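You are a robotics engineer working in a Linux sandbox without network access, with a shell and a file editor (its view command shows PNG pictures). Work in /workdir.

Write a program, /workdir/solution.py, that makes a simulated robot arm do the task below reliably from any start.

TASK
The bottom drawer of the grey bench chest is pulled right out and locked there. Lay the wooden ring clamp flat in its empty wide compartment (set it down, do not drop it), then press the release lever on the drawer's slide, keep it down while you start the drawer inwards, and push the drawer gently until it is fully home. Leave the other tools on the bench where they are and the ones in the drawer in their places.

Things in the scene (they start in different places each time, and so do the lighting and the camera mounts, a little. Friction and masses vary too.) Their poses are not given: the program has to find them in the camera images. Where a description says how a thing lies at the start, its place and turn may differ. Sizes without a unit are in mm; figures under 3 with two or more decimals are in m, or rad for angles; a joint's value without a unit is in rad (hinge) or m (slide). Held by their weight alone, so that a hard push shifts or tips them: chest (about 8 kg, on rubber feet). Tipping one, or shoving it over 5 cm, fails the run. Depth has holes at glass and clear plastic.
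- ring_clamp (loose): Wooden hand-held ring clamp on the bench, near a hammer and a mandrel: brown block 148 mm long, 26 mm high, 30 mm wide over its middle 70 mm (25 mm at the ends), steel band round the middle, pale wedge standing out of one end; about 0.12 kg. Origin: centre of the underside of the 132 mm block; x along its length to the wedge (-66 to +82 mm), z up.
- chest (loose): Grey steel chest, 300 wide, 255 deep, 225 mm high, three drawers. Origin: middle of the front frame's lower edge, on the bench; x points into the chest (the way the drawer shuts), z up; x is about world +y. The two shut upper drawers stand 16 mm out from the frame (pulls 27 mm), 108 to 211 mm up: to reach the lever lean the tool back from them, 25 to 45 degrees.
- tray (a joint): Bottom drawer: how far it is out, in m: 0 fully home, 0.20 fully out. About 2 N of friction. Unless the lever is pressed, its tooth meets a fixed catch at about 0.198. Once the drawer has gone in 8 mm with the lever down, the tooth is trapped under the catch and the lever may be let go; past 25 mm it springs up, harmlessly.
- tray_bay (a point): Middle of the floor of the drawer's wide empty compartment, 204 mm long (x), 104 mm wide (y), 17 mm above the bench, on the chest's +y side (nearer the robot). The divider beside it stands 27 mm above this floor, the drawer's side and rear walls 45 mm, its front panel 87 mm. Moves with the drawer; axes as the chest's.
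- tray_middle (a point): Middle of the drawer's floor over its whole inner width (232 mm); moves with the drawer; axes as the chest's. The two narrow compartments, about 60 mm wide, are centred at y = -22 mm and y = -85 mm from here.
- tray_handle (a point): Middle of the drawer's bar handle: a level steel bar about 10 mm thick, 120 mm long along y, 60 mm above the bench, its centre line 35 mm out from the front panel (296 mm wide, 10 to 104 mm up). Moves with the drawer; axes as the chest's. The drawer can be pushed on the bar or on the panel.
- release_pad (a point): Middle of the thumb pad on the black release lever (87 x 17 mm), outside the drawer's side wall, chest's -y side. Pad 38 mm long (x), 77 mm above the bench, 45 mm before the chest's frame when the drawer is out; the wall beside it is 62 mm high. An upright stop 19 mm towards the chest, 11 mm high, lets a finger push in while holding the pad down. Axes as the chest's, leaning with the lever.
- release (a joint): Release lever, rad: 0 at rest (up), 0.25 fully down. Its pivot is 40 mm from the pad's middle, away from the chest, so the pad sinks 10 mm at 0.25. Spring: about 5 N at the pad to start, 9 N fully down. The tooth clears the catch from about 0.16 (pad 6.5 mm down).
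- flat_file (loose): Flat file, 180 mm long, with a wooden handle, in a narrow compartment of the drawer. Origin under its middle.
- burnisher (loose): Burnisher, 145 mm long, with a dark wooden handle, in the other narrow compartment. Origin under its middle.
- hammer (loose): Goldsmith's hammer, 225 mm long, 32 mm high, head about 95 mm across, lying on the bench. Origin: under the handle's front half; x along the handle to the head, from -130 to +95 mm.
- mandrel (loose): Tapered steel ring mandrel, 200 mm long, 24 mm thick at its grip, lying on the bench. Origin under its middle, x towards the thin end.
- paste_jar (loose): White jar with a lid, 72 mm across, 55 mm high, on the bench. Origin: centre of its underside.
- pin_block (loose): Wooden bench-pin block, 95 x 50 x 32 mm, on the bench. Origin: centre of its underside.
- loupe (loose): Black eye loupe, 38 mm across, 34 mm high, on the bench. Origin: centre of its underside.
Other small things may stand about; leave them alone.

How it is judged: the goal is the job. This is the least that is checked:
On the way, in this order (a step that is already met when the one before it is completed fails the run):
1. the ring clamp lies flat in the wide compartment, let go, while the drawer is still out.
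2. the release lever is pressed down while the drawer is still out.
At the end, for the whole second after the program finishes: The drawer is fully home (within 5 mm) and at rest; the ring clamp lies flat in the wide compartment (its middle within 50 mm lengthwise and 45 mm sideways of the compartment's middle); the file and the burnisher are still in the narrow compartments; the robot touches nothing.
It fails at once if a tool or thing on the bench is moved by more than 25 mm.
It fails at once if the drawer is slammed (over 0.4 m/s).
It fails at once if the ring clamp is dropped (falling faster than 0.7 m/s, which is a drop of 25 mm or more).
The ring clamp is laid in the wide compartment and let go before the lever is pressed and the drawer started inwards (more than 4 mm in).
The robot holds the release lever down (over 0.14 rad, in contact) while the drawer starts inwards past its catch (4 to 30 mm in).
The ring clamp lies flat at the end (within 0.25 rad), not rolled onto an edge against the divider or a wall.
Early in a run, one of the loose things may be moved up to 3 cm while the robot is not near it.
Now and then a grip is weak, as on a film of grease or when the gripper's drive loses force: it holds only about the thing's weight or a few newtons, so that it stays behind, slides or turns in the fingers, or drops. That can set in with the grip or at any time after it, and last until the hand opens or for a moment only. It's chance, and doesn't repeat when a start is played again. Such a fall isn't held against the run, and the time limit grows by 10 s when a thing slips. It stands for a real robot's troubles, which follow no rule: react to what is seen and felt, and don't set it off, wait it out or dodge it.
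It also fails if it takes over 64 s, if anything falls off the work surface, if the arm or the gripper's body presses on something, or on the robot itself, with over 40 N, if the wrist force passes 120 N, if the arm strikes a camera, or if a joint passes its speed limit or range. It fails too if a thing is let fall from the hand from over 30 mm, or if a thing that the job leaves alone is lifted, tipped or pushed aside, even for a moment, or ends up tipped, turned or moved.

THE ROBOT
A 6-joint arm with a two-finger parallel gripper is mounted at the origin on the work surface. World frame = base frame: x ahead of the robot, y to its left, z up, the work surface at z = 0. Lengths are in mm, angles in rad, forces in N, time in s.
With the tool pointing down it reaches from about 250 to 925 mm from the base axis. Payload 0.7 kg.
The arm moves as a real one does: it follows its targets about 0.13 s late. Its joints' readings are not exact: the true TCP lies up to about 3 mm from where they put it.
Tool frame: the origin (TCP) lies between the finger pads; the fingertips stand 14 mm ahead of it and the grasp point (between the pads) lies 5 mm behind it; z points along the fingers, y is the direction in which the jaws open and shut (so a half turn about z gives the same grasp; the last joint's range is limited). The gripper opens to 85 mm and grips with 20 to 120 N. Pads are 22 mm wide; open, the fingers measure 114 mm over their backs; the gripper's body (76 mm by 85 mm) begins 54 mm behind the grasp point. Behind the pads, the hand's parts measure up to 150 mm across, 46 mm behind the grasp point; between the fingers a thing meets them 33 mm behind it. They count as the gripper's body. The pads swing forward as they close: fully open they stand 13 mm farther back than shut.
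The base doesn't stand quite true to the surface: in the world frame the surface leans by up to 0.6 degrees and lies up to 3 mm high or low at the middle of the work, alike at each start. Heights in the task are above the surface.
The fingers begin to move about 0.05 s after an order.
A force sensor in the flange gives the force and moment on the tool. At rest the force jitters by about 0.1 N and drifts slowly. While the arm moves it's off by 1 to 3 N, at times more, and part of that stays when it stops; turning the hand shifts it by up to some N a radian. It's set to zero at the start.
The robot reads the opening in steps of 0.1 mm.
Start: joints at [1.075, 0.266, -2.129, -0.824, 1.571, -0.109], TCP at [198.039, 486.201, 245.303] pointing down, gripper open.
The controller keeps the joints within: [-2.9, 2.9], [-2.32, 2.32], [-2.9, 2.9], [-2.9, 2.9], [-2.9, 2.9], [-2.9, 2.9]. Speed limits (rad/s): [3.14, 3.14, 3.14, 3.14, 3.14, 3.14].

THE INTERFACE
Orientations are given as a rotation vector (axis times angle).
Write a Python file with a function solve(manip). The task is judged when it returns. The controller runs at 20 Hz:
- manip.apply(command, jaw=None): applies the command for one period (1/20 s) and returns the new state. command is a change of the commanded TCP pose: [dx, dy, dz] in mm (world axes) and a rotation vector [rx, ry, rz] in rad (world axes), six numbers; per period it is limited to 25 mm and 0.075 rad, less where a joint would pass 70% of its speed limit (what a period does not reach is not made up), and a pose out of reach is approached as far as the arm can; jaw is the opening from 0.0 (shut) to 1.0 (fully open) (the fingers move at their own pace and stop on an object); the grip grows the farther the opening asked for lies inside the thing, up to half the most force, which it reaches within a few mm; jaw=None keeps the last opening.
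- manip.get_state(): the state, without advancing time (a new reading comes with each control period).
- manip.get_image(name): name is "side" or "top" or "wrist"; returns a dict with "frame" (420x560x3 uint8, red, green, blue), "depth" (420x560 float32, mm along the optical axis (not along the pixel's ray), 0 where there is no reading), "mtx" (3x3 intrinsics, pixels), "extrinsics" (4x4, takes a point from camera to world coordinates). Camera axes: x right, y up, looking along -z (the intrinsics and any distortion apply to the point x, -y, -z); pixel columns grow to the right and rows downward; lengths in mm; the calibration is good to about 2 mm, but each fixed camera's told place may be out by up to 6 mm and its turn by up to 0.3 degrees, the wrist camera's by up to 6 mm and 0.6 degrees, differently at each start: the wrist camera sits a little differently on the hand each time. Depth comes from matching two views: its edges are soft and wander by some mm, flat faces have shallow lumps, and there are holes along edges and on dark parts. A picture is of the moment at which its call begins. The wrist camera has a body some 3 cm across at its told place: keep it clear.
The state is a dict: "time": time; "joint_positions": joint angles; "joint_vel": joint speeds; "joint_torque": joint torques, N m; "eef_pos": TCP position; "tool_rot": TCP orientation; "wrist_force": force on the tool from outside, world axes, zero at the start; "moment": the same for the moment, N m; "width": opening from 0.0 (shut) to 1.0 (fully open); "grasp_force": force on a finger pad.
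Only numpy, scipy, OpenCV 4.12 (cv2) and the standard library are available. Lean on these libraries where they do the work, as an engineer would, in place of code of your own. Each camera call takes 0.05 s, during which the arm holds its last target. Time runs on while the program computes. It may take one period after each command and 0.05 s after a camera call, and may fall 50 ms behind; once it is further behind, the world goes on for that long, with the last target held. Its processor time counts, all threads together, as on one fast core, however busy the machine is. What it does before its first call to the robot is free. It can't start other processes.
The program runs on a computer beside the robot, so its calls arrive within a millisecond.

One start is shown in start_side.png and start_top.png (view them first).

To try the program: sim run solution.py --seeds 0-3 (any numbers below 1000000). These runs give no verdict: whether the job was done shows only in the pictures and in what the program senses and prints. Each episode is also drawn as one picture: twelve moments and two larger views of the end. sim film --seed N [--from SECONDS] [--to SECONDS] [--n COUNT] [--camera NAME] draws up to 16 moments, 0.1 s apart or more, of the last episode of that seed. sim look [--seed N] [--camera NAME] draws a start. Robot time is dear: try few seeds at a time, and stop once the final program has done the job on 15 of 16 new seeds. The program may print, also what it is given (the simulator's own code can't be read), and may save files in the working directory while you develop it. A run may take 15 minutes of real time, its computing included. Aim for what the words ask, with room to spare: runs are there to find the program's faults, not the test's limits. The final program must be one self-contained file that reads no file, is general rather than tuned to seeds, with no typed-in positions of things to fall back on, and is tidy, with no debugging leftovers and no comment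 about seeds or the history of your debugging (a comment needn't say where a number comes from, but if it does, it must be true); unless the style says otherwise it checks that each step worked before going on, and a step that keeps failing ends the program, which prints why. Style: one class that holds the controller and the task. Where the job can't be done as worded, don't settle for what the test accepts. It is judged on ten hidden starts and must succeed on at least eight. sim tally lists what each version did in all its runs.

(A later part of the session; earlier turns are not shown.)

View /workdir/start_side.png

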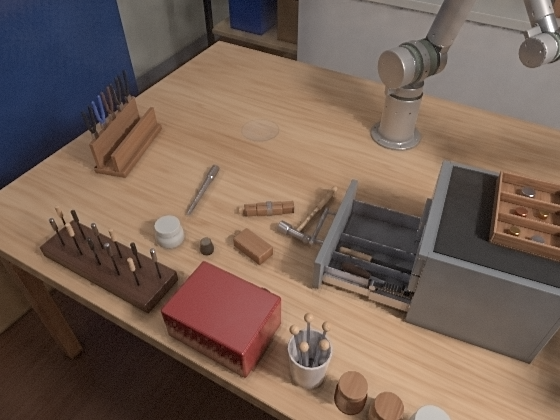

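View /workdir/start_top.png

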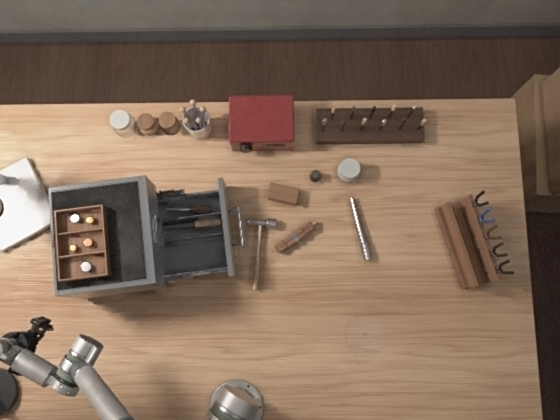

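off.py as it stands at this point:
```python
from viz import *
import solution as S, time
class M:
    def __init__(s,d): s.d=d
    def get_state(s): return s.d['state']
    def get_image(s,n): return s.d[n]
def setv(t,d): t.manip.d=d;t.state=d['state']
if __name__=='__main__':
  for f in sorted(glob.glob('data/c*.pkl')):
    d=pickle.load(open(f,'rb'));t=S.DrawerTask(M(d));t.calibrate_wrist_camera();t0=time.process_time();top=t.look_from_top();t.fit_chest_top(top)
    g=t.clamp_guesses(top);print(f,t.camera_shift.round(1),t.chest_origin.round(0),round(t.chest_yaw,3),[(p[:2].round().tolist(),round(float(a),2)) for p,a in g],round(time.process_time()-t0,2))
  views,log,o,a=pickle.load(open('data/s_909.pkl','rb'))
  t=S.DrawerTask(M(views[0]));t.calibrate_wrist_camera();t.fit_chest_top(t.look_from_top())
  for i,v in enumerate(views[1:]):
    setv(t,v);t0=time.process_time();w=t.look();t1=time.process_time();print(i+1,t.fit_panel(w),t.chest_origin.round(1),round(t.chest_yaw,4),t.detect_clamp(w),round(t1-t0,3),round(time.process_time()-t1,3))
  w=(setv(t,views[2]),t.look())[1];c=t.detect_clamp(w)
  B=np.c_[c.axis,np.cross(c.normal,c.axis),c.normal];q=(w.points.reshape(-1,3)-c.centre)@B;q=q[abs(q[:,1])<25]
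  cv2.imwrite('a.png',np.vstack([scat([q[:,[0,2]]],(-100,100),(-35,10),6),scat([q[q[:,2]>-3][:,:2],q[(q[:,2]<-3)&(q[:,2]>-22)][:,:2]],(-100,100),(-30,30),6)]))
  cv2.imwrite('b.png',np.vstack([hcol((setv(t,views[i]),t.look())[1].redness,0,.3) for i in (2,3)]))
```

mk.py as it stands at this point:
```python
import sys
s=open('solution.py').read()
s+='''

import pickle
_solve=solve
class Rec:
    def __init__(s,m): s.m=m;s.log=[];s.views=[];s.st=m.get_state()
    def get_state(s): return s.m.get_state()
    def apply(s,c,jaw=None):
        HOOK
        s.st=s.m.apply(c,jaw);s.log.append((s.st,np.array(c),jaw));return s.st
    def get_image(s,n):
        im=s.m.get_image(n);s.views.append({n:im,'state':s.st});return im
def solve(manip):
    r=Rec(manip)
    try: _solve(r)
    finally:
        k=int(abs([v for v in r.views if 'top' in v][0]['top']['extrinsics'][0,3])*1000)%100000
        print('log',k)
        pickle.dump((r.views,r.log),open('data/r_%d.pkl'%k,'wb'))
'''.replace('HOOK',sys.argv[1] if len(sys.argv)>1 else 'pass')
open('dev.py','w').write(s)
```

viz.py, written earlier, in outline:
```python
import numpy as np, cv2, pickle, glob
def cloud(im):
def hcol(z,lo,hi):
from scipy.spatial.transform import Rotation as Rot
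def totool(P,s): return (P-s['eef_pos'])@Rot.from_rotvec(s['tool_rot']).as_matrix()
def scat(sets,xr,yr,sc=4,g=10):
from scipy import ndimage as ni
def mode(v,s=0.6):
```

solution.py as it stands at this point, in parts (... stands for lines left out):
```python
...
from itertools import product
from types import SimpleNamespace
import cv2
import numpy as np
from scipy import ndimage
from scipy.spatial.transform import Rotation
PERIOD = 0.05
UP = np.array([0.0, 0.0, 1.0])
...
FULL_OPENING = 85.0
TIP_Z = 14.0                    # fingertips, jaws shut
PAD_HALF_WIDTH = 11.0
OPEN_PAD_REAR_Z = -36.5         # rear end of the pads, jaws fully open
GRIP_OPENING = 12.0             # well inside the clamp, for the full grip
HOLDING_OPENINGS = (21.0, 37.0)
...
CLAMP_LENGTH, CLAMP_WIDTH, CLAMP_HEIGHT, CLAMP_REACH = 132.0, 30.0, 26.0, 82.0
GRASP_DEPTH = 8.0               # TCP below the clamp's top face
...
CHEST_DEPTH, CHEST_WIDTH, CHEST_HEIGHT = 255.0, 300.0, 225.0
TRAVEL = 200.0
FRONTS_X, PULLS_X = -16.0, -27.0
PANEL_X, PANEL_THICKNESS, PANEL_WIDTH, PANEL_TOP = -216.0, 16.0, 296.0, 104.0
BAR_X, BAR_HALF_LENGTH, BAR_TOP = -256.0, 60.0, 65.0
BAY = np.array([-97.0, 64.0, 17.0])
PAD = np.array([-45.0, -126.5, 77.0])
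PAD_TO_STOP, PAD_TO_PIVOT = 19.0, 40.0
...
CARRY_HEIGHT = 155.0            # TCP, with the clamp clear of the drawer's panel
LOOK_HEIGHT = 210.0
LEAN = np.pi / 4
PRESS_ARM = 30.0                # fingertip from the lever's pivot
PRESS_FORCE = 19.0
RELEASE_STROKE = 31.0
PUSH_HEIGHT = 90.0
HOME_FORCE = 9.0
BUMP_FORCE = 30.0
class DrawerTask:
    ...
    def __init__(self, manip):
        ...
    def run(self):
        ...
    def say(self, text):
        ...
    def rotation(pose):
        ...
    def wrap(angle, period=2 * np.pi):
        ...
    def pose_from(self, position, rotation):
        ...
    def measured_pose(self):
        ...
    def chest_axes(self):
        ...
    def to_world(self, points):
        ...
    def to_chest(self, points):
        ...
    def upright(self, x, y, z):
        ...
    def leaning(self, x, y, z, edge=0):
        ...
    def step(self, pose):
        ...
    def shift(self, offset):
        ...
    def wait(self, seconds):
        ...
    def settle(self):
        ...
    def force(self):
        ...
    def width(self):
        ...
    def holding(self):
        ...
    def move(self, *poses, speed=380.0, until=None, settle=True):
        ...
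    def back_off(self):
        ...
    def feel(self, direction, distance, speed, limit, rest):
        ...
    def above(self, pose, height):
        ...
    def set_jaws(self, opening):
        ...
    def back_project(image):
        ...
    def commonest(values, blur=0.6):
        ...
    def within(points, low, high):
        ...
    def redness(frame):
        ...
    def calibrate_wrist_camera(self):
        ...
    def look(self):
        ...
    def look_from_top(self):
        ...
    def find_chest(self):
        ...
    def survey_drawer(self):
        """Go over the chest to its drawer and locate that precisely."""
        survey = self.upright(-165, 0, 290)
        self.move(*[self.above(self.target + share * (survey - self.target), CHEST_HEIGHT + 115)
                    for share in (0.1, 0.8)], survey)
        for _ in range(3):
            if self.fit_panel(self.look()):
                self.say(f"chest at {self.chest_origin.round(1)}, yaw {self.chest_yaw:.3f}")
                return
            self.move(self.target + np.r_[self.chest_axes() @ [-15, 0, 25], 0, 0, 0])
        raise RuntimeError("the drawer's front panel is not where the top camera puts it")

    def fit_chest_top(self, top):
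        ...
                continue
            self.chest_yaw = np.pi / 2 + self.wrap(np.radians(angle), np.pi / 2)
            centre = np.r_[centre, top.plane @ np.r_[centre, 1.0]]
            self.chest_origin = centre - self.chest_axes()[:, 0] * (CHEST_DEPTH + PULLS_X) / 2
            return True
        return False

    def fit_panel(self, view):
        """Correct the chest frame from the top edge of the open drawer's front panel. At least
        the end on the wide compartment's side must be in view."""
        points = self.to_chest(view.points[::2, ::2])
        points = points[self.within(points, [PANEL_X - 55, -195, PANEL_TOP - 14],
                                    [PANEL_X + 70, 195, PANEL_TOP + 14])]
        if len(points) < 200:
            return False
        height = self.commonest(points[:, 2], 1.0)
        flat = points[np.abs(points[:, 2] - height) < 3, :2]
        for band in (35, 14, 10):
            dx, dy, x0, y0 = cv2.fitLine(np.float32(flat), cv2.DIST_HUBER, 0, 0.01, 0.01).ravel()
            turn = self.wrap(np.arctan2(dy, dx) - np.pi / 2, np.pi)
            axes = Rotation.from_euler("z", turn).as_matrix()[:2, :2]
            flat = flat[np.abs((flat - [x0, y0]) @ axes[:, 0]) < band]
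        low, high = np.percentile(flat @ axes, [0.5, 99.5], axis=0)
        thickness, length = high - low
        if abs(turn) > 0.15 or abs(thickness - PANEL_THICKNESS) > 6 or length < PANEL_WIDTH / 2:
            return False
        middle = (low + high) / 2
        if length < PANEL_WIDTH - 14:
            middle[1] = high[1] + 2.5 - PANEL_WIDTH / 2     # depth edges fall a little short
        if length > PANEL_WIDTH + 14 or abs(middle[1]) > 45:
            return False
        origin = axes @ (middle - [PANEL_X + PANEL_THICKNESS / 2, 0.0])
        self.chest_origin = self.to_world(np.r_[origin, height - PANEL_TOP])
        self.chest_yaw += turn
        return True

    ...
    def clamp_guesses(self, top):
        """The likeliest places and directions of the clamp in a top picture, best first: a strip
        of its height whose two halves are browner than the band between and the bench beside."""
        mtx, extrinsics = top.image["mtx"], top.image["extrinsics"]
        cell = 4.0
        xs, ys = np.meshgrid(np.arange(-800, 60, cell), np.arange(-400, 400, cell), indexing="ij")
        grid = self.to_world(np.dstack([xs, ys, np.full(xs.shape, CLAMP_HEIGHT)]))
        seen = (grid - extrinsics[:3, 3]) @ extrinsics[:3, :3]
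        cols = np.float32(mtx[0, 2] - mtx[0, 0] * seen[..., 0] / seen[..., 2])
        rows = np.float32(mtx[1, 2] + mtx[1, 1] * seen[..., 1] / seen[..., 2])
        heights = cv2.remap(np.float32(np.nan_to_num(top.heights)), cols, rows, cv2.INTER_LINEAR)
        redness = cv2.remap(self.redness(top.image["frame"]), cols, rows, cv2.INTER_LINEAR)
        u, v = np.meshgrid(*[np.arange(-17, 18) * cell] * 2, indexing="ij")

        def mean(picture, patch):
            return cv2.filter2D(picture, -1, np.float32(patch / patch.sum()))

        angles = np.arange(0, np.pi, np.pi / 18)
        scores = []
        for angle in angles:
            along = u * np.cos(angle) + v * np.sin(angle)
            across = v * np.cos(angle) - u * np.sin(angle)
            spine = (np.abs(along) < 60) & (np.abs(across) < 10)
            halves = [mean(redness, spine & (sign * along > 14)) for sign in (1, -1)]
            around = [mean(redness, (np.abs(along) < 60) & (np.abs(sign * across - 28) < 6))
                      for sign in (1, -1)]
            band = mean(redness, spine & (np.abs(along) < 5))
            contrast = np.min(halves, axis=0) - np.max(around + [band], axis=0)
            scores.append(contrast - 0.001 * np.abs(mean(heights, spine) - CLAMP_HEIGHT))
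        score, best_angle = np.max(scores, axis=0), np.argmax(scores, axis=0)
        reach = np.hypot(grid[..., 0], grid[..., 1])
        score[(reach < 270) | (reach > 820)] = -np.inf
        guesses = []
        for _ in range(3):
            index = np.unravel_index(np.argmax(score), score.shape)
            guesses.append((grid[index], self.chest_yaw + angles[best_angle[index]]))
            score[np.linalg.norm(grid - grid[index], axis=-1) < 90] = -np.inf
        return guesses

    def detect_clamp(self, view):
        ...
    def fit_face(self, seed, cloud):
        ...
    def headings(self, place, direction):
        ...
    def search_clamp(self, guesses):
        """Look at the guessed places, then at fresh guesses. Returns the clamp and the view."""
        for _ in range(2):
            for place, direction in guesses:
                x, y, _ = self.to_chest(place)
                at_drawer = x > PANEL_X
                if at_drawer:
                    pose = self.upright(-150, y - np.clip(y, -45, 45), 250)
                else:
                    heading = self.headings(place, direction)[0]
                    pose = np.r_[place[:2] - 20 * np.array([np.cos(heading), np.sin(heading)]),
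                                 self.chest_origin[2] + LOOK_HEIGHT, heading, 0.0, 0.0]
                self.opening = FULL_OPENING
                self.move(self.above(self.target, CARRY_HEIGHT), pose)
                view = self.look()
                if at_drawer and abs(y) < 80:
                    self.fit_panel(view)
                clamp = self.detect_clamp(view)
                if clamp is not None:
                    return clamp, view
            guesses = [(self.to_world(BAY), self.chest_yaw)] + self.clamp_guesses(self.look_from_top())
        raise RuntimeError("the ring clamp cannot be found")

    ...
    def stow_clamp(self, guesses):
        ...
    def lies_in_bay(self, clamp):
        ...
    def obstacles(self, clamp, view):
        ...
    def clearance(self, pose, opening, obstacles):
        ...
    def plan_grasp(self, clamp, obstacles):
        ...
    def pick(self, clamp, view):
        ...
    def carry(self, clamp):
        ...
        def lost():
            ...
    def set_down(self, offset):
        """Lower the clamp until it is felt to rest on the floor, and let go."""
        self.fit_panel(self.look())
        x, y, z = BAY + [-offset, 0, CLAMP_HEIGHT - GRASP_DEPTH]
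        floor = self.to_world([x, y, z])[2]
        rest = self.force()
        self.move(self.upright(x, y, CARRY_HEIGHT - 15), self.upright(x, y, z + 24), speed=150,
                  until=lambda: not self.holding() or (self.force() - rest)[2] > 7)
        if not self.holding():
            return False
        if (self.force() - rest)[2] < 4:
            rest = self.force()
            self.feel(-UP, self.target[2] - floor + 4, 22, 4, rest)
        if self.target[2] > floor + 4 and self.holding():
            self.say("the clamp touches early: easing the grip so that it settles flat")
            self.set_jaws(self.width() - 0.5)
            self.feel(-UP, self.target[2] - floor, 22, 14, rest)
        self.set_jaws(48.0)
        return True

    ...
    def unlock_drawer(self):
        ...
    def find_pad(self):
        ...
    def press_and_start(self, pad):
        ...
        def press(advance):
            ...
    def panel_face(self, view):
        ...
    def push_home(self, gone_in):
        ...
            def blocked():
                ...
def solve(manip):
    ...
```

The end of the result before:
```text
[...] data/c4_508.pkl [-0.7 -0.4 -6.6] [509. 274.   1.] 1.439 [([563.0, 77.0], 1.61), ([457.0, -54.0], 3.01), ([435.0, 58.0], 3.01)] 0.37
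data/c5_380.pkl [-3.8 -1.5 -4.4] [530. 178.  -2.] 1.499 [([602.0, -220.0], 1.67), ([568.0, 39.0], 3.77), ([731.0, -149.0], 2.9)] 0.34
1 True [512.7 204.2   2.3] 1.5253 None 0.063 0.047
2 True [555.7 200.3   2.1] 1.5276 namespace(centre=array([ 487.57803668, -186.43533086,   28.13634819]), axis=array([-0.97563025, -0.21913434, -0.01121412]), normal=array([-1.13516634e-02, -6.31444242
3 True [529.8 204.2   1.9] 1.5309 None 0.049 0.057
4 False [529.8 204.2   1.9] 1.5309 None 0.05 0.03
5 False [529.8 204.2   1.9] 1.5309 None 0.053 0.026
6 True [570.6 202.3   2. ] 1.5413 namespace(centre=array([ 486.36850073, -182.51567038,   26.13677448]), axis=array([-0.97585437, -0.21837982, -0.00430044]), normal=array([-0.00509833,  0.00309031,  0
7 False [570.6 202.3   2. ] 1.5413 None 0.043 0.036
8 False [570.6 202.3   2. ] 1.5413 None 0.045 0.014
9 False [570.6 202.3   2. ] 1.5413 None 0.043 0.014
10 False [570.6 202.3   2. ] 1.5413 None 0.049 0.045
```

```bash
cd /workdir; cat > edlib.py <<'E'
s=open('solution.py').read()
def rep(a,b):
    global s
    assert s.count(a)==1,(s.count(a),a); s=s.replace(a,b)
def between(a,b,new):
    global s
    i=s.index(a);j=s.index(b,i);s=s[:i]+new+s[j:]
def save(): open('solution.py','w').write(s)
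E
python3 - <<'E'
from edlib import *
rep("contrast = np.min(halves, axis=0) - np.max(around + [band], axis=0)","contrast = np.min(halves, axis=0) - np.max(around + [band], axis=0).clip(bench)")
rep("        u, v = np.meshgrid(*[np.arange(-17","        bench = np.percentile(redness[np.abs(heights) < 8], 30)\n        u, v = np.meshgrid(*[np.arange(-17")
rep('''    def fit_panel(self, view):
        """Correct the chest frame from the top edge of the open drawer's front panel. At least
        the end on the wide compartment's side must be in view."""''','''    def fit_panel(self, view, whole=True):
        """Correct the chest frame from the top edge of the open drawer's front panel: the whole
        of it, or else the part that ends on the wide compartment's side."""''')
rep('''        if length < PANEL_WIDTH - 14:
''','''        if not whole:
''')
rep("if length > PANEL_WIDTH + 14 or abs(middle[1]) > 45:","if abs(middle[1]) > 45 or (whole and abs(length - PANEL_WIDTH) > 12):")
rep('''        self.fit_panel(self.look())
        x, y, z = BAY''','''        self.fit_panel(self.look(), whole=False)
        x, y, z = BAY''')
rep('''                if at_drawer and abs(y) < 80:''','''                if at_drawer:''')
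save()
E
python3 off.py | head -6; python3 mk.py; time sim run dev.py --seeds 0
```

```text
data/c0_445.pkl [ 2.6  3.9 -0.8] [487. 215.   1.] 1.686 [([503.0, -202.0], 3.96), ([680.0, 245.0], 3.96), ([587.0, -168.0], 3.08)] 0.47
data/c1_916.pkl [-0.2 -0.4  0.8] [521. 147.   2.] 1.58 [([584.0, -184.0], 2.63), ([744.0, -170.0], 3.33), ([365.0, 186.0], 1.58)] 0.47
data/c2_885.pkl [ 4.7 -0.7 -2.3] [582. 186.  12.] 1.437 [([485.0, -265.0], 1.61), ([635.0, -140.0], 1.44), ([702.0, -36.0], 3.88)] 0.45
data/c3_909.pkl [ 3.4 -2.2  0.3] [514. 209.   6.] 1.509 [([483.0, -170.0], 3.43), ([744.0, -90.0], 3.08), ([360.0, 242.0], 1.51)] 0.45
data/c4_508.pkl [-0.7 -0.4 -6.6] [509. 274.   1.] 1.439 [([457.0, -54.0], 3.01), ([745.0, -161.0], 3.36), ([363.0, 92.0], 2.14)] 0.45
data/c5_380.pkl [-3.8 -1.5 -4.4] [530. 178.  -2.] 1.499 [([602.0, -220.0], 1.67), ([731.0, -149.0], 2.9), ([731.0, 127.0], 2.2)] 0.44
seed 0: ran (32.64 s, 0.09 s of it while the program computed)
  peaks (forces smoothed over 0.04 s; joint_speed as a share of its limit): {'wrist_N': 27.28, 'joint_speed': 0.62}
  printed:
      3.0 s  chest at [513.7 204.3   2.3], yaw 1.527
      4.6 s  clamp at [-393.5   11.    25.8] in the chest frame
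     13.7 s  clamp set down
     21.1 s  lever pressed 5.6 mm down
     25.0 s  drawer 6.7 mm in
     29.0 s  lever pressed 6.1 mm down
     31.3 s  stopped: the hand ran into something
    log 87909
seed 0 drawn, picture: /workdir/pics/film_8_0.png
1 run

real	2m12.885s
user	0m0.056s
sys	0m0.024s
```

View /workdir/pics/film_8_0.png

```bash
cd /workdir; cat > lg.py <<'E'
from viz import *
import sys
views,log=pickle.load(open('data/r_%s.pkl'%sys.argv[1],'rb'))
O=np.array(eval(sys.argv[2]));R=Rot.from_euler('z',O[3]).as_matrix();t0,t1,k=map(float,sys.argv[3:6])
for s,c,j in [l for l in log if t0<=l[0]['time']<=t1][::int(k)]:
    p=(s['eef_pos']-O[:3])@R
    print('%.2f'%s['time'],'p',p.round(1),'c',(c[:3]@R).round(1),'F',(s['wrist_force']@R).round(1),'w %.1f g %.1f'%(s['width']*85,s['grasp_force']))
w=[v['wrist']['frame'][...,::-1] for v in views if 'wrist' in v][1:]
w+=[w[0]*0]*(-len(w)%3)
cv2.imwrite('a.png',np.vstack([np.hstack(w[i:i+3]) for i in range(0,len(w),3)]))
E
python3 lg.py 87909 "[513.7,204.3,2.3,1.527]" 5 15 3;echo; python3 lg.py 87909 "[513.7,204.3,2.3,1.527]" 19.5 23.5 2;echo; python3 lg.py 87909 "[513.7,204.3,2.3,1.527]" 28 32 2
```

View /workdir/a.png

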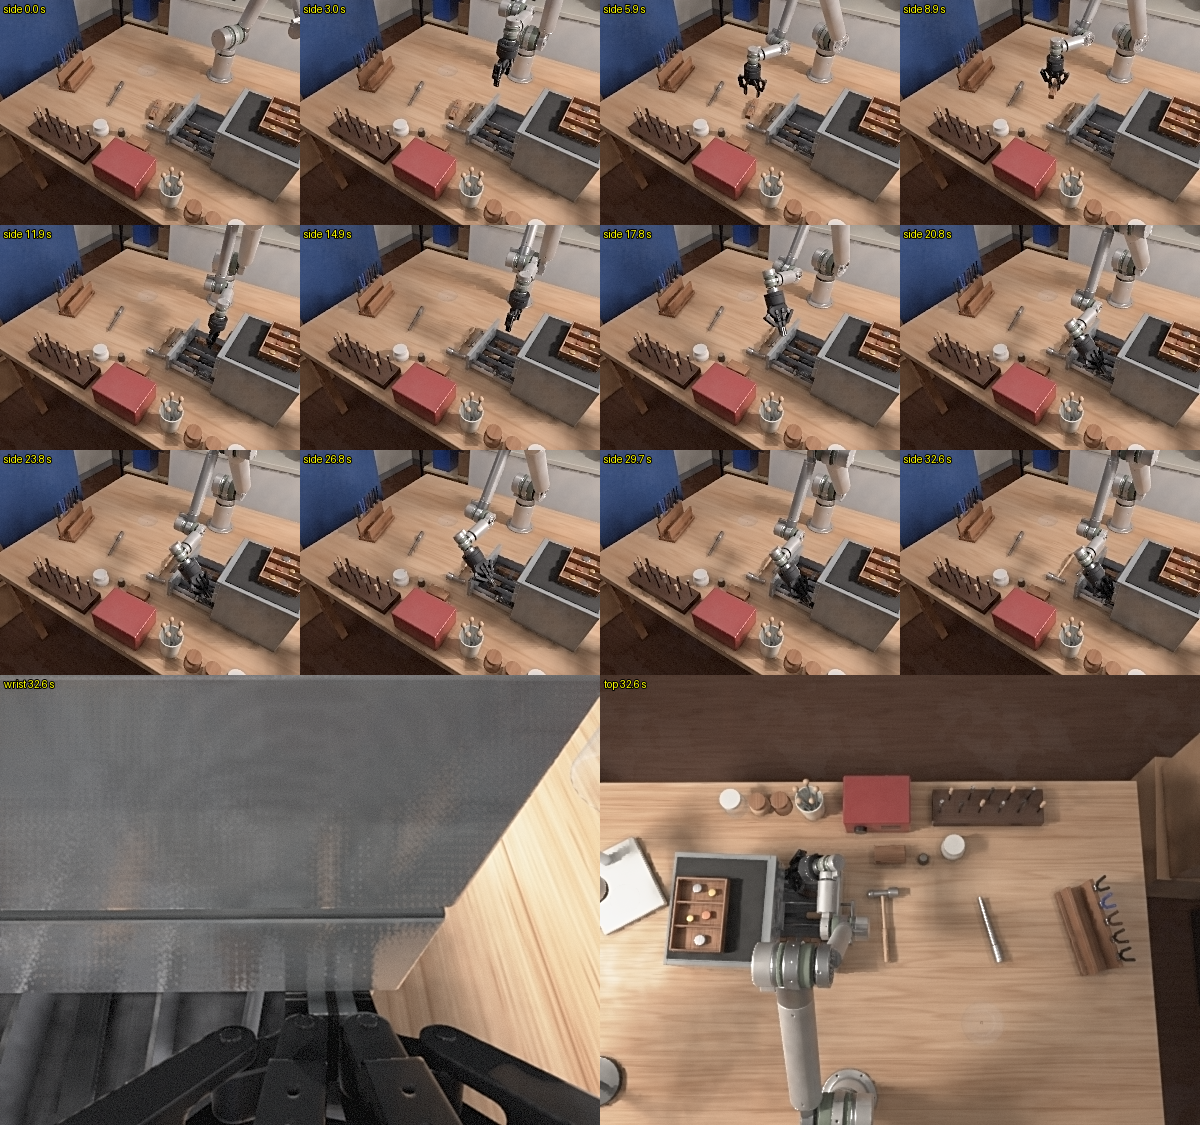

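```text
5.04 p [-383.    -1.8  194.6] c [ -3.1   2.3 -14.3] F [-7.6  5.   0.2] w 52.0 g 0.0
5.19 p [-393.4    5.8  156.1] c [  0.    0.  -10.5] F [-9.8  5.8 -0.5] w 52.0 g 0.0
5.34 p [-394.3    8.8  121.4] c [ 0.   0.  -0.6] F [-6.6  5.4 -0.8] w 52.0 g 0.0
5.49 p [-394.1    9.2  114.1] c [0. 0. 0.] F [-7.1  5.   0.1] w 52.0 g 0.0
5.69 p [-393.8   10.   113.9] c [ 0.   0.  -0.3] F [-7.1  5.1  0.1] w 52.0 g 0.0
5.84 p [-393.8    9.9  113. ] c [ 0.2  0.  -5.3] F [-7.   4.4  0.4] w 52.0 g 0.0
5.99 p [-393.8    9.9   99.6] c [ 0.1  0.  -8.2] F [-5.6  4.   1.1] w 52.0 g 0.0
6.14 p [-393.5   10.5   75.8] c [ 0.   0.  -6.7] F [-6.3  5.7  0.7] w 52.0 g 0.0
6.29 p [-393.2   11.2   55. ] c [ 0.   0.  -1.3] F [-7.6  6.   0.3] w 52.0 g 0.0
6.44 p [-393.1   11.4   48. ] c [ 0.   0.  -0.6] F [-6.6  5.4 -0.2] w 52.0 g 0.0
6.59 p [-393.5   10.7   46.7] c [ 0.   0.  -3.1] F [-6.7  5.5  0.2] w 52.0 g 0.0
6.74 p [-393.3   11.    38.3] c [ 0.   0.  -3.8] F [-6.9  5.6  0.7] w 52.0 g 0.0
6.89 p [-392.7   12.3   26.2] c [ 0.   0.  -2.3] F [-7.   5.1  1.6] w 52.0 g 0.0
7.04 p [-392.1   13.5   18. ] c [ 0.   0.  -0.1] F [-7.1  5.2 -0. ] w 52.0 g 0.0
7.19 p [-392.6   12.5   17.2] c [0. 0. 0.] F [-6.1  5.   0.5] w 52.0 g 0.0
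7.34 p [-392.9   11.7   17.5] c [0. 0. 0.] F [-7.   4.7 -0.4] w 46.1 g 0.0
7.49 p [-392.9   11.    17.9] c [0. 0. 0.] F [-6.7  6.1 -1.6] w 28.6 g 61.8
7.64 p [-392.6   10.8   17.9] c [0.  0.  0.1] F [-6.3  4.6 -0.9] w 28.6 g 61.8
7.79 p [-392.4   10.8   17.9] c [0.  0.  2.5] F [-6.4  3.6  2.5] w 28.6 g 62.1
7.94 p [-392.2   11.3   22.4] c [0.  0.  2.5] F [-6.5  5.8 -1.4] w 28.6 g 61.7
8.09 p [-393.     9.5   32.1] c [0.  0.  0.1] F [-6.   5.2 -0.8] w 28.6 g 61.7
8.24 p [-393.1    9.3   34.5] c [0.  0.  2.2] F [-6.9  5.4 -1.4] w 28.6 g 61.7
8.39 p [-392.3   10.9   40.2] c [ 0.   0.  11.3] F [-6.8  5.5 -2.2] w 28.6 g 61.7
8.54 p [-391.8   12.    68.4] c [ 0.   0.  13.5] F [-6.6  5.  -2.5] w 28.6 g 61.7
8.69 p [-391.    13.8  107.7] c [ 1.1  0.4 11.3] F [-7.4  5.5 -1.6] w 28.6 g 61.7
8.84 p [-387.9   14.2  142.5] c [5.7 2.2 2.2] F [-7.3  5.6 -1.3] w 28.6 g 61.7
8.99 p [-374.7   16.5  156.8] c [6.8 2.6 0. ] F [-9.6  4.7  1.3] w 28.6 g 61.7
9.14 p [-353.9   25.9  155.7] c [6.8 2.6 0. ] F [-8.6  2.8 -0.5] w 28.6 g 61.7
9.29 p [-333.3   33.8  155.5] c [6.8 2.6 0. ] F [-9.3  2.2 -2.7] w 28.6 g 61.7
9.44 p [-312.8   41.8  155.5] c [6.8 2.6 0. ] F [-8.3  2.7  0.5] w 28.6 g 61.7
9.59 p [-292.3   49.7  155.5] c [6.8 2.6 0. ] F [-10.1  -0.9  -0.2] w 28.6 g 61.7
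9.74 p [-271.4   57.5  155.5] c [9.1 1.7 0. ] F [-9.9  0.7 -1.5] w 28.6 g 61.7
9.89 p [-244.9   62.6  155.5] c [12.6  0.1  0. ] F [-10.1   2.1  -1.7] w 28.6 g 61.7
10.04 p [-209.2   63.9  155.5] c [12.8  0.   0. ] F [-8.1 -0.4 -2. ] w 28.6 g 61.7
10.19 p [-171.    66.1  155.9] c [10.7  0.   0. ] F [-7.3  1.2 -1.1] w 28.6 g 61.7
10.34 p [-139.5   66.   157.7] c [2.1 0.  0. ] F [-9.   0.4 -2.2] w 28.6 g 61.7
10.49 p [-128.5   65.3  157.3] c [0. 0. 0.] F [-9.1 -0.1 -1.5] w 28.6 g 61.7
10.64 p [-128.1   64.5  156.2] c [0. 0. 0.] F [-10.1  -0.3  -1.2] w 28.6 g 61.7
10.84 p [-128.1   64.1  155.6] c [ 1.   0.1 -0.5] F [-9.4  0.1 -0.9] w 28.6 g 61.7
10.99 p [-124.8   64.8  153.4] c [ 5.2  0.5 -2.5] F [-10.   -0.1  -1.7] w 28.6 g 61.7
11.14 p [-111.5   65.   147.2] c [ 3.8  0.3 -4.6] F [-9.4  1.4 -0.6] w 28.6 g 61.7
11.29 p [-98.7  63.2 135.3] c [ 0.2  0.  -7.2] F [-9.5  0.6 -0.5] w 28.6 g 61.7
11.44 p [-95.8  63.2 115. ] c [ 0.   0.  -7.4] F [-10.4   0.1  -2.9] w 28.6 g 61.7
11.59 p [-95.7  63.3  92.5] c [ 0.   0.  -7.1] F [-8.6  0.7 -0.6] w 28.6 g 61.7
11.74 p [-95.8  63.7  71.3] c [ 0.   0.  -2.8] F [-11.4  -0.7  -1.5] w 28.6 g 61.7
11.89 p [-96.   64.9  60.2] c [0. 0. 0.] F [-9.9 -0.9 -2.1] w 28.6 g 61.7
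12.04 p [-96.1  65.7  59.6] c [0. 0. 0.] F [-9.3 -0.4 -1.4] w 28.6 g 61.7
12.19 p [-96.2  65.8  59.4] c [ 0.   0.  -1.1] F [-9.3 -0.5 -1.3] w 28.6 g 61.7
12.34 p [-96.3  66.3  56.2] c [ 0.   0.  -1.1] F [-8.5  0.  -0.7] w 28.6 g 61.7
12.49 p [-96.3  66.7  52.5] c [ 0.   0.  -1.1] F [-8.4 -0.5 -1. ] w 28.6 g 61.7
12.64 p [-96.3  66.7  49.1] c [ 0.   0.  -1.1] F [-8.8  0.2 -0.9] w 28.6 g 61.7
12.79 p [-96.3  66.8  45.9] c [ 0.   0.  -1.1] F [-8.5 -0.2 -1.4] w 28.6 g 61.7
12.94 p [-96.3  66.9  42.6] c [ 0.   0.  -1.1] F [-9.7 -0.2 -1.1] w 28.6 g 61.7
13.09 p [-96.4  67.1  39.3] c [ 0.   0.  -1.1] F [-8.8 -0.5 -1.1] w 28.6 g 61.7
13.24 p [-96.9  67.2  36. ] c [ 0.   0.  -1.1] F [-9.4  0.2 -1.6] w 28.6 g 61.7
13.39 p [-96.9  65.9  34.5] c [ 0.4 -0.1  3.5] F [-10.3   4.6  21.9] w 28.6 g 64.7
13.54 p [-97.1  67.3  33.2] c [0. 0. 0.] F [-8.4  0.4 -0.2] w 41.9 g 0.0
13.69 p [-97.2  67.9  32.8] c [0. 0. 0.] F [-9.4 -0.4 -0.1] w 48.0 g 0.0
13.84 p [-97.2  67.7  33.9] c [0.  0.  1.8] F [-9.5 -0.  -0.2] w 48.0 g 0.0
13.99 p [-97.2  67.8  39.8] c [0.  0.  9.5] F [-8.8  0.8  0.2] w 48.0 g 0.0
14.14 p [-97.3  68.4  63.7] c [ 0.   0.  11.3] F [-7.9  0.1 -1.3] w 48.0 g 0.0
14.29 p [-97.2  67.9  97.1] c [0.  0.  7.1] F [-8.4 -0.4  0.6] w 48.0 g 0.0
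14.44 p [-97.1  67.  121.1] c [0.  0.  0.4] F [-8.7 -0.2 -0.9] w 48.0 g 0.0
14.59 p [-97.1  67.4 126.1] c [-0.3 -0.2  5.6] F [-9.2 -0.1 -1.3] w 61.0 g 0.0
14.74 p [-98.3  67.4 138.5] c [-4.8 -4.  13.6] F [-9.3  0.6 -1.8] w 81.4 g 0.0
14.89 p [-109.8   56.1  175. ] c [-7.6 -6.5 13.6] F [-10.1   1.3  -1.7] w 85.1 g 0.0

19.54 p [ -66.4 -124.4  115.4] c [ 2.4  0.1 -4.1] F [-0.9  1.7  4. ] w 0.0 g 0.0
19.64 p [ -58.9 -123.9  108.2] c [ 0.2  0.  -2.4] F [0.4 2.1 3.6] w 0.0 g 0.0
19.74 p [ -56.6 -123.5  101.5] c [ 0.   0.  -0.3] F [-0.7  2.5  3.2] w 0.0 g 0.0
19.84 p [ -56.6 -123.6   99.1] c [0. 0. 0.] F [-1.2  2.1  2.9] w 0.0 g 0.0
19.94 p [ -56.6 -123.8   99.1] c [0. 0. 0.] F [-0.9  1.9  3.6] w 0.0 g 0.0
20.04 p [ -56.5 -123.9   99.3] c [ 0.   0.  -0.7] F [-0.8  2.1  3.7] w 0.0 g 0.0
20.14 p [ -56.6 -124.    98.7] c [ 0.   0.  -0.7] F [-1.   1.8  3.7] w 0.0 g 0.0
20.24 p [ -56.6 -124.    97.1] c [ 0.   0.  -0.7] F [-1.2  2.2  3.3] w 0.0 g 0.0
20.34 p [ -56.6 -123.9   95.5] c [ 0.   0.  -0.7] F [-1.4  1.6  3.5] w 0.0 g 0.0
20.44 p [ -56.5 -123.8   94. ] c [ 0.   0.  -0.7] F [-0.8  1.3  3.7] w 0.0 g 0.0
20.54 p [ -56.5 -123.8   92.7] c [ 0.   0.  -0.7] F [-2.9  3.2  8.1] w -0.0 g 2.1
20.64 p [ -56.2 -123.9   92. ] c [ 0.   0.  -0.6] F [-0.5  5.4  9.4] w -0.0 g 3.1
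20.74 p [ -56.  -124.    91.1] c [ 0.   0.  -0.5] F [ 1.4  7.5 11. ] w -0.0 g 3.9
20.84 p [ -55.7 -124.    90.4] c [ 0.   0.  -0.5] F [ 3.6  8.2 13.2] w -0.0 g 4.8
20.94 p [ -55.6 -124.1   89.8] c [ 0.   0.  -0.4] F [ 2.9 11.5 16.4] w -0.0 g 6.7
21.04 p [ -55.5 -124.2   89.7] c [ 0.   0.  -0.2] F [ 2.  14.3 20. ] w -0.0 g 8.3
21.14 p [ -55.4 -124.3   89.5] c [ 0.   0.  -0.1] F [ 1.4 16.  22. ] w -0.0 g 9.2
21.24 p [ -55.3 -124.3   89.4] c [1. 0. 0.] F [-1.4 17.3 23.4] w -0.0 g 9.7
21.34 p [ -55.  -124.5   89.2] c [1. 0. 0.] F [-8.9 20.4 24.9] w -0.0 g 10.1
21.44 p [ -54.5 -124.9   89.2] c [ 1.  0. -0.] F [-11.2  14.   21.8] w -0.0 g 8.5
21.54 p [ -53.8 -125.3   89.1] c [ 1.   0.  -0.2] F [-11.    8.   18.6] w -0.0 g 6.8
21.64 p [ -52.5 -125.5   89. ] c [ 1.   0.  -0.2] F [-13.5   4.3  17.7] w -0.0 g 6.9
21.74 p [ -50.9 -125.7   88.8] c [ 1.   0.  -0.2] F [-12.8   2.4  18.3] w -0.0 g 7.0
21.84 p [ -49.3 -125.7   88.6] c [ 1.   0.  -0.1] F [-14.6   2.7  21.2] w -0.0 g 7.8
21.94 p [ -47.4 -125.9   88.4] c [ 1.   0.  -0.2] F [-12.8   2.5  20.1] w -0.0 g 7.1
22.04 p [ -45.3 -125.9   88.1] c [ 1.   0.  -0.1] F [-13.9   2.7  20.3] w -0.0 g 7.5
22.14 p [ -43.4 -125.9   87.9] c [ 1.   0.  -0.1] F [-14.2   1.7  19.3] w -0.0 g 7.3
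22.24 p [ -41.3 -125.9   87.6] c [ 1.   0.  -0.2] F [-12.8   2.6  19.3] w 0.0 g 7.0
22.34 p [ -39.2 -125.8   87.1] c [ 1.   0.  -0.2] F [-12.1   1.4  17.3] w -0.0 g 6.2
22.44 p [ -36.7 -125.2   86. ] c [ 1.   0.  -0.3] F [-3.5 -0.   7.4] w -0.0 g 2.2
22.54 p [ -33.4 -124.1   84.1] c [1. 0. 0.] F [-3.  -2.1  8.4] w 0.0 g 2.4
22.64 p [ -31.  -123.9   83.5] c [1. 0. 0.] F [-3.6 -1.5  8.6] w 0.0 g 2.5
22.74 p [ -29.  -123.9   83.3] c [0. 0. 0.] F [-3.2 -2.1  9. ] w 0.0 g 2.5
22.84 p [ -27.6 -123.9   83.4] c [0. 0. 0.] F [-2.1 -2.5  8.9] w 0.0 g 2.5
22.94 p [ -27.4 -123.9   83.4] c [-0.  -0.   0.1] F [-2.4 -2.1  9.1] w 0.0 g 2.5
23.04 p [ -27.4 -123.9   83.4] c [-0.2 -0.   1.2] F [-2.5 -2.3  9.1] w 0.0 g 2.5
23.14 p [ -27.4 -123.9   83.4] c [-0.5 -0.   2.6] F [-2.4 -2.6  9. ] w 0.0 g 2.5
23.24 p [ -27.5 -123.4   85.1] c [-0.6 -0.   3.1] F [-3.7 -1.8  7.2] w 0.0 g 2.4
23.34 p [ -27.5 -122.6   89.8] c [-0.5 -0.   2.6] F [-0.6  1.3  3. ] w 0.0 g 0.0
23.44 p [ -27.5 -123.1   97.3] c [-0.2 -0.   1.2] F [-0.3  2.2  3.4] w 0.0 g 0.0

28.04 p [ -45.3 -123.7   91.4] c [ 0.   0.  -0.7] F [-1.   1.6  4.3] w 0.0 g 0.0
28.14 p [ -45.3 -123.6   89.8] c [ 0.   0.  -0.7] F [-0.2  1.5  3.1] w 0.0 g 0.0
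28.24 p [ -45.3 -123.6   88.3] c [ 0.   0.  -0.7] F [-1.2  2.3  2.9] w 0.0 g 0.2
28.34 p [ -45.  -123.8   87.8] c [ 0.   0.  -0.6] F [-2.2  6.5 11.5] w -0.0 g 3.6
28.44 p [ -44.9 -123.8   87.1] c [ 0.   0.  -0.5] F [-1.1  7.5 12.2] w -0.0 g 4.3
28.54 p [ -44.7 -123.8   86.3] c [ 0.   0.  -0.4] F [ 0.1  7.4 13. ] w -0.0 g 4.8
28.64 p [ -44.6 -123.8   85.6] c [ 0.   0.  -0.4] F [ 1.2  7.5 13.6] w -0.0 g 5.1
28.74 p [ -44.6 -123.8   84.9] c [ 0.   0.  -0.4] F [ 1.6  8.  14.2] w -0.0 g 5.3
28.84 p [ -44.5 -123.9   84.4] c [ 0.   0.  -0.4] F [-0.3 10.2 17.2] w -0.0 g 6.7
28.94 p [ -44.5 -124.    84.2] c [ 0.   0.  -0.1] F [-2.5 13.  21.4] w -0.0 g 8.2
29.04 p [ -44.4 -124.    84.2] c [ 1.  0. -0.] F [-2.7 14.6 22.3] w -0.0 g 8.8
29.14 p [ -44.2 -124.2   84.1] c [1. 0. 0.] F [-4.5 16.4 23.7] w -0.0 g 9.3
29.24 p [ -42.7 -124.1   84.2] c [1.  0.  0.1] F [-4.  15.6 22.5] w -0.0 g 9.1
29.34 p [ -40.8 -124.    84.2] c [1. 0. 0.] F [-2.9 13.5 22.6] w -0.0 g 8.7
29.44 p [ -38.9 -123.9   84.2] c [ 1.  0. -0.] F [-3.3 11.6 21.8] w -0.0 g 8.6
29.54 p [ -37.  -123.9   84.2] c [ 1.  0. -0.] F [-2.5 11.5 21.1] w -0.0 g 8.5
29.64 p [ -35.  -123.9   84.2] c [ 1.  0. -0.] F [-3.3 11.5 21. ] w -0.0 g 8.8
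29.74 p [ -32.9 -123.9   84.2] c [ 1.  0. -0.] F [-2.7 11.2 22.2] w -0.0 g 8.9
29.84 p [ -30.9 -123.9   84.2] c [1. 0. 0.] F [-3.2 12.  22.7] w -0.0 g 9.1
29.94 p [ -28.9 -123.9   84.3] c [ 1.  0. -0.] F [-3.  12.  22.3] w -0.0 g 9.0
30.04 p [ -26.9 -123.9   84.3] c [ 1.  0. -0.] F [-4.  11.8 22.5] w -0.0 g 9.0
30.14 p [ -24.9 -123.9   84.3] c [1. 0. 0.] F [-3.3 12.  23.5] w -0.0 g 9.0
30.24 p [ -22.8 -123.8   84.3] c [1. 0. 0.] F [-3.3 11.7 21.9] w -0.0 g 8.9
30.34 p [ -20.9 -123.8   84.3] c [ 1.  0. -0.] F [-3.4 11.2 21.5] w -0.0 g 8.8
30.44 p [ -18.9 -123.8   84.3] c [ 1.  0. -0.] F [-3.9 11.2 22.1] w -0.0 g 8.8
30.54 p [ -16.8 -123.8   84.3] c [1. 0. 0.] F [-3.6 12.2 22.8] w -0.0 g 9.0
30.64 p [ -15.  -123.8   84.3] c [0. 0. 0.] F [-2.7 12.3 22.2] w -0.0 g 9.0
30.74 p [ -14.4 -123.8   84.3] c [0. 0. 0.] F [-2.6 12.1 22.6] w -0.0 g 8.9
30.84 p [ -14.3 -123.8   84.3] c [-0.1 -0.   0.5] F [-2.9 11.8 22.6] w -0.0 g 8.8
30.94 p [ -14.4 -123.8   84.4] c [-0.4 -0.   2. ] F [-3.2 12.  22.7] w -0.0 g 8.8
31.04 p [ -14.3 -123.5   84.6] c [-0.6 -0.   3. ] F [-1.1  5.2 15.1] w -0.0 g 5.8
31.14 p [ -14.9 -123.3   87.4] c [-0.6 -0.   3. ] F [-4.3 -0.4  9.9] w 0.0 g 2.7
31.24 p [ -15.  -123.2   92.6] c [-0.4 -0.   2. ] F [-0.2 -2.6  2.5] w 0.0 g 4.0
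31.34 p [ -16.2 -121.9   94.3] c [ 3.   1.6 -8.6] F [ -1.7  -1.7 -13.1] w 0.0 g 6.2
```

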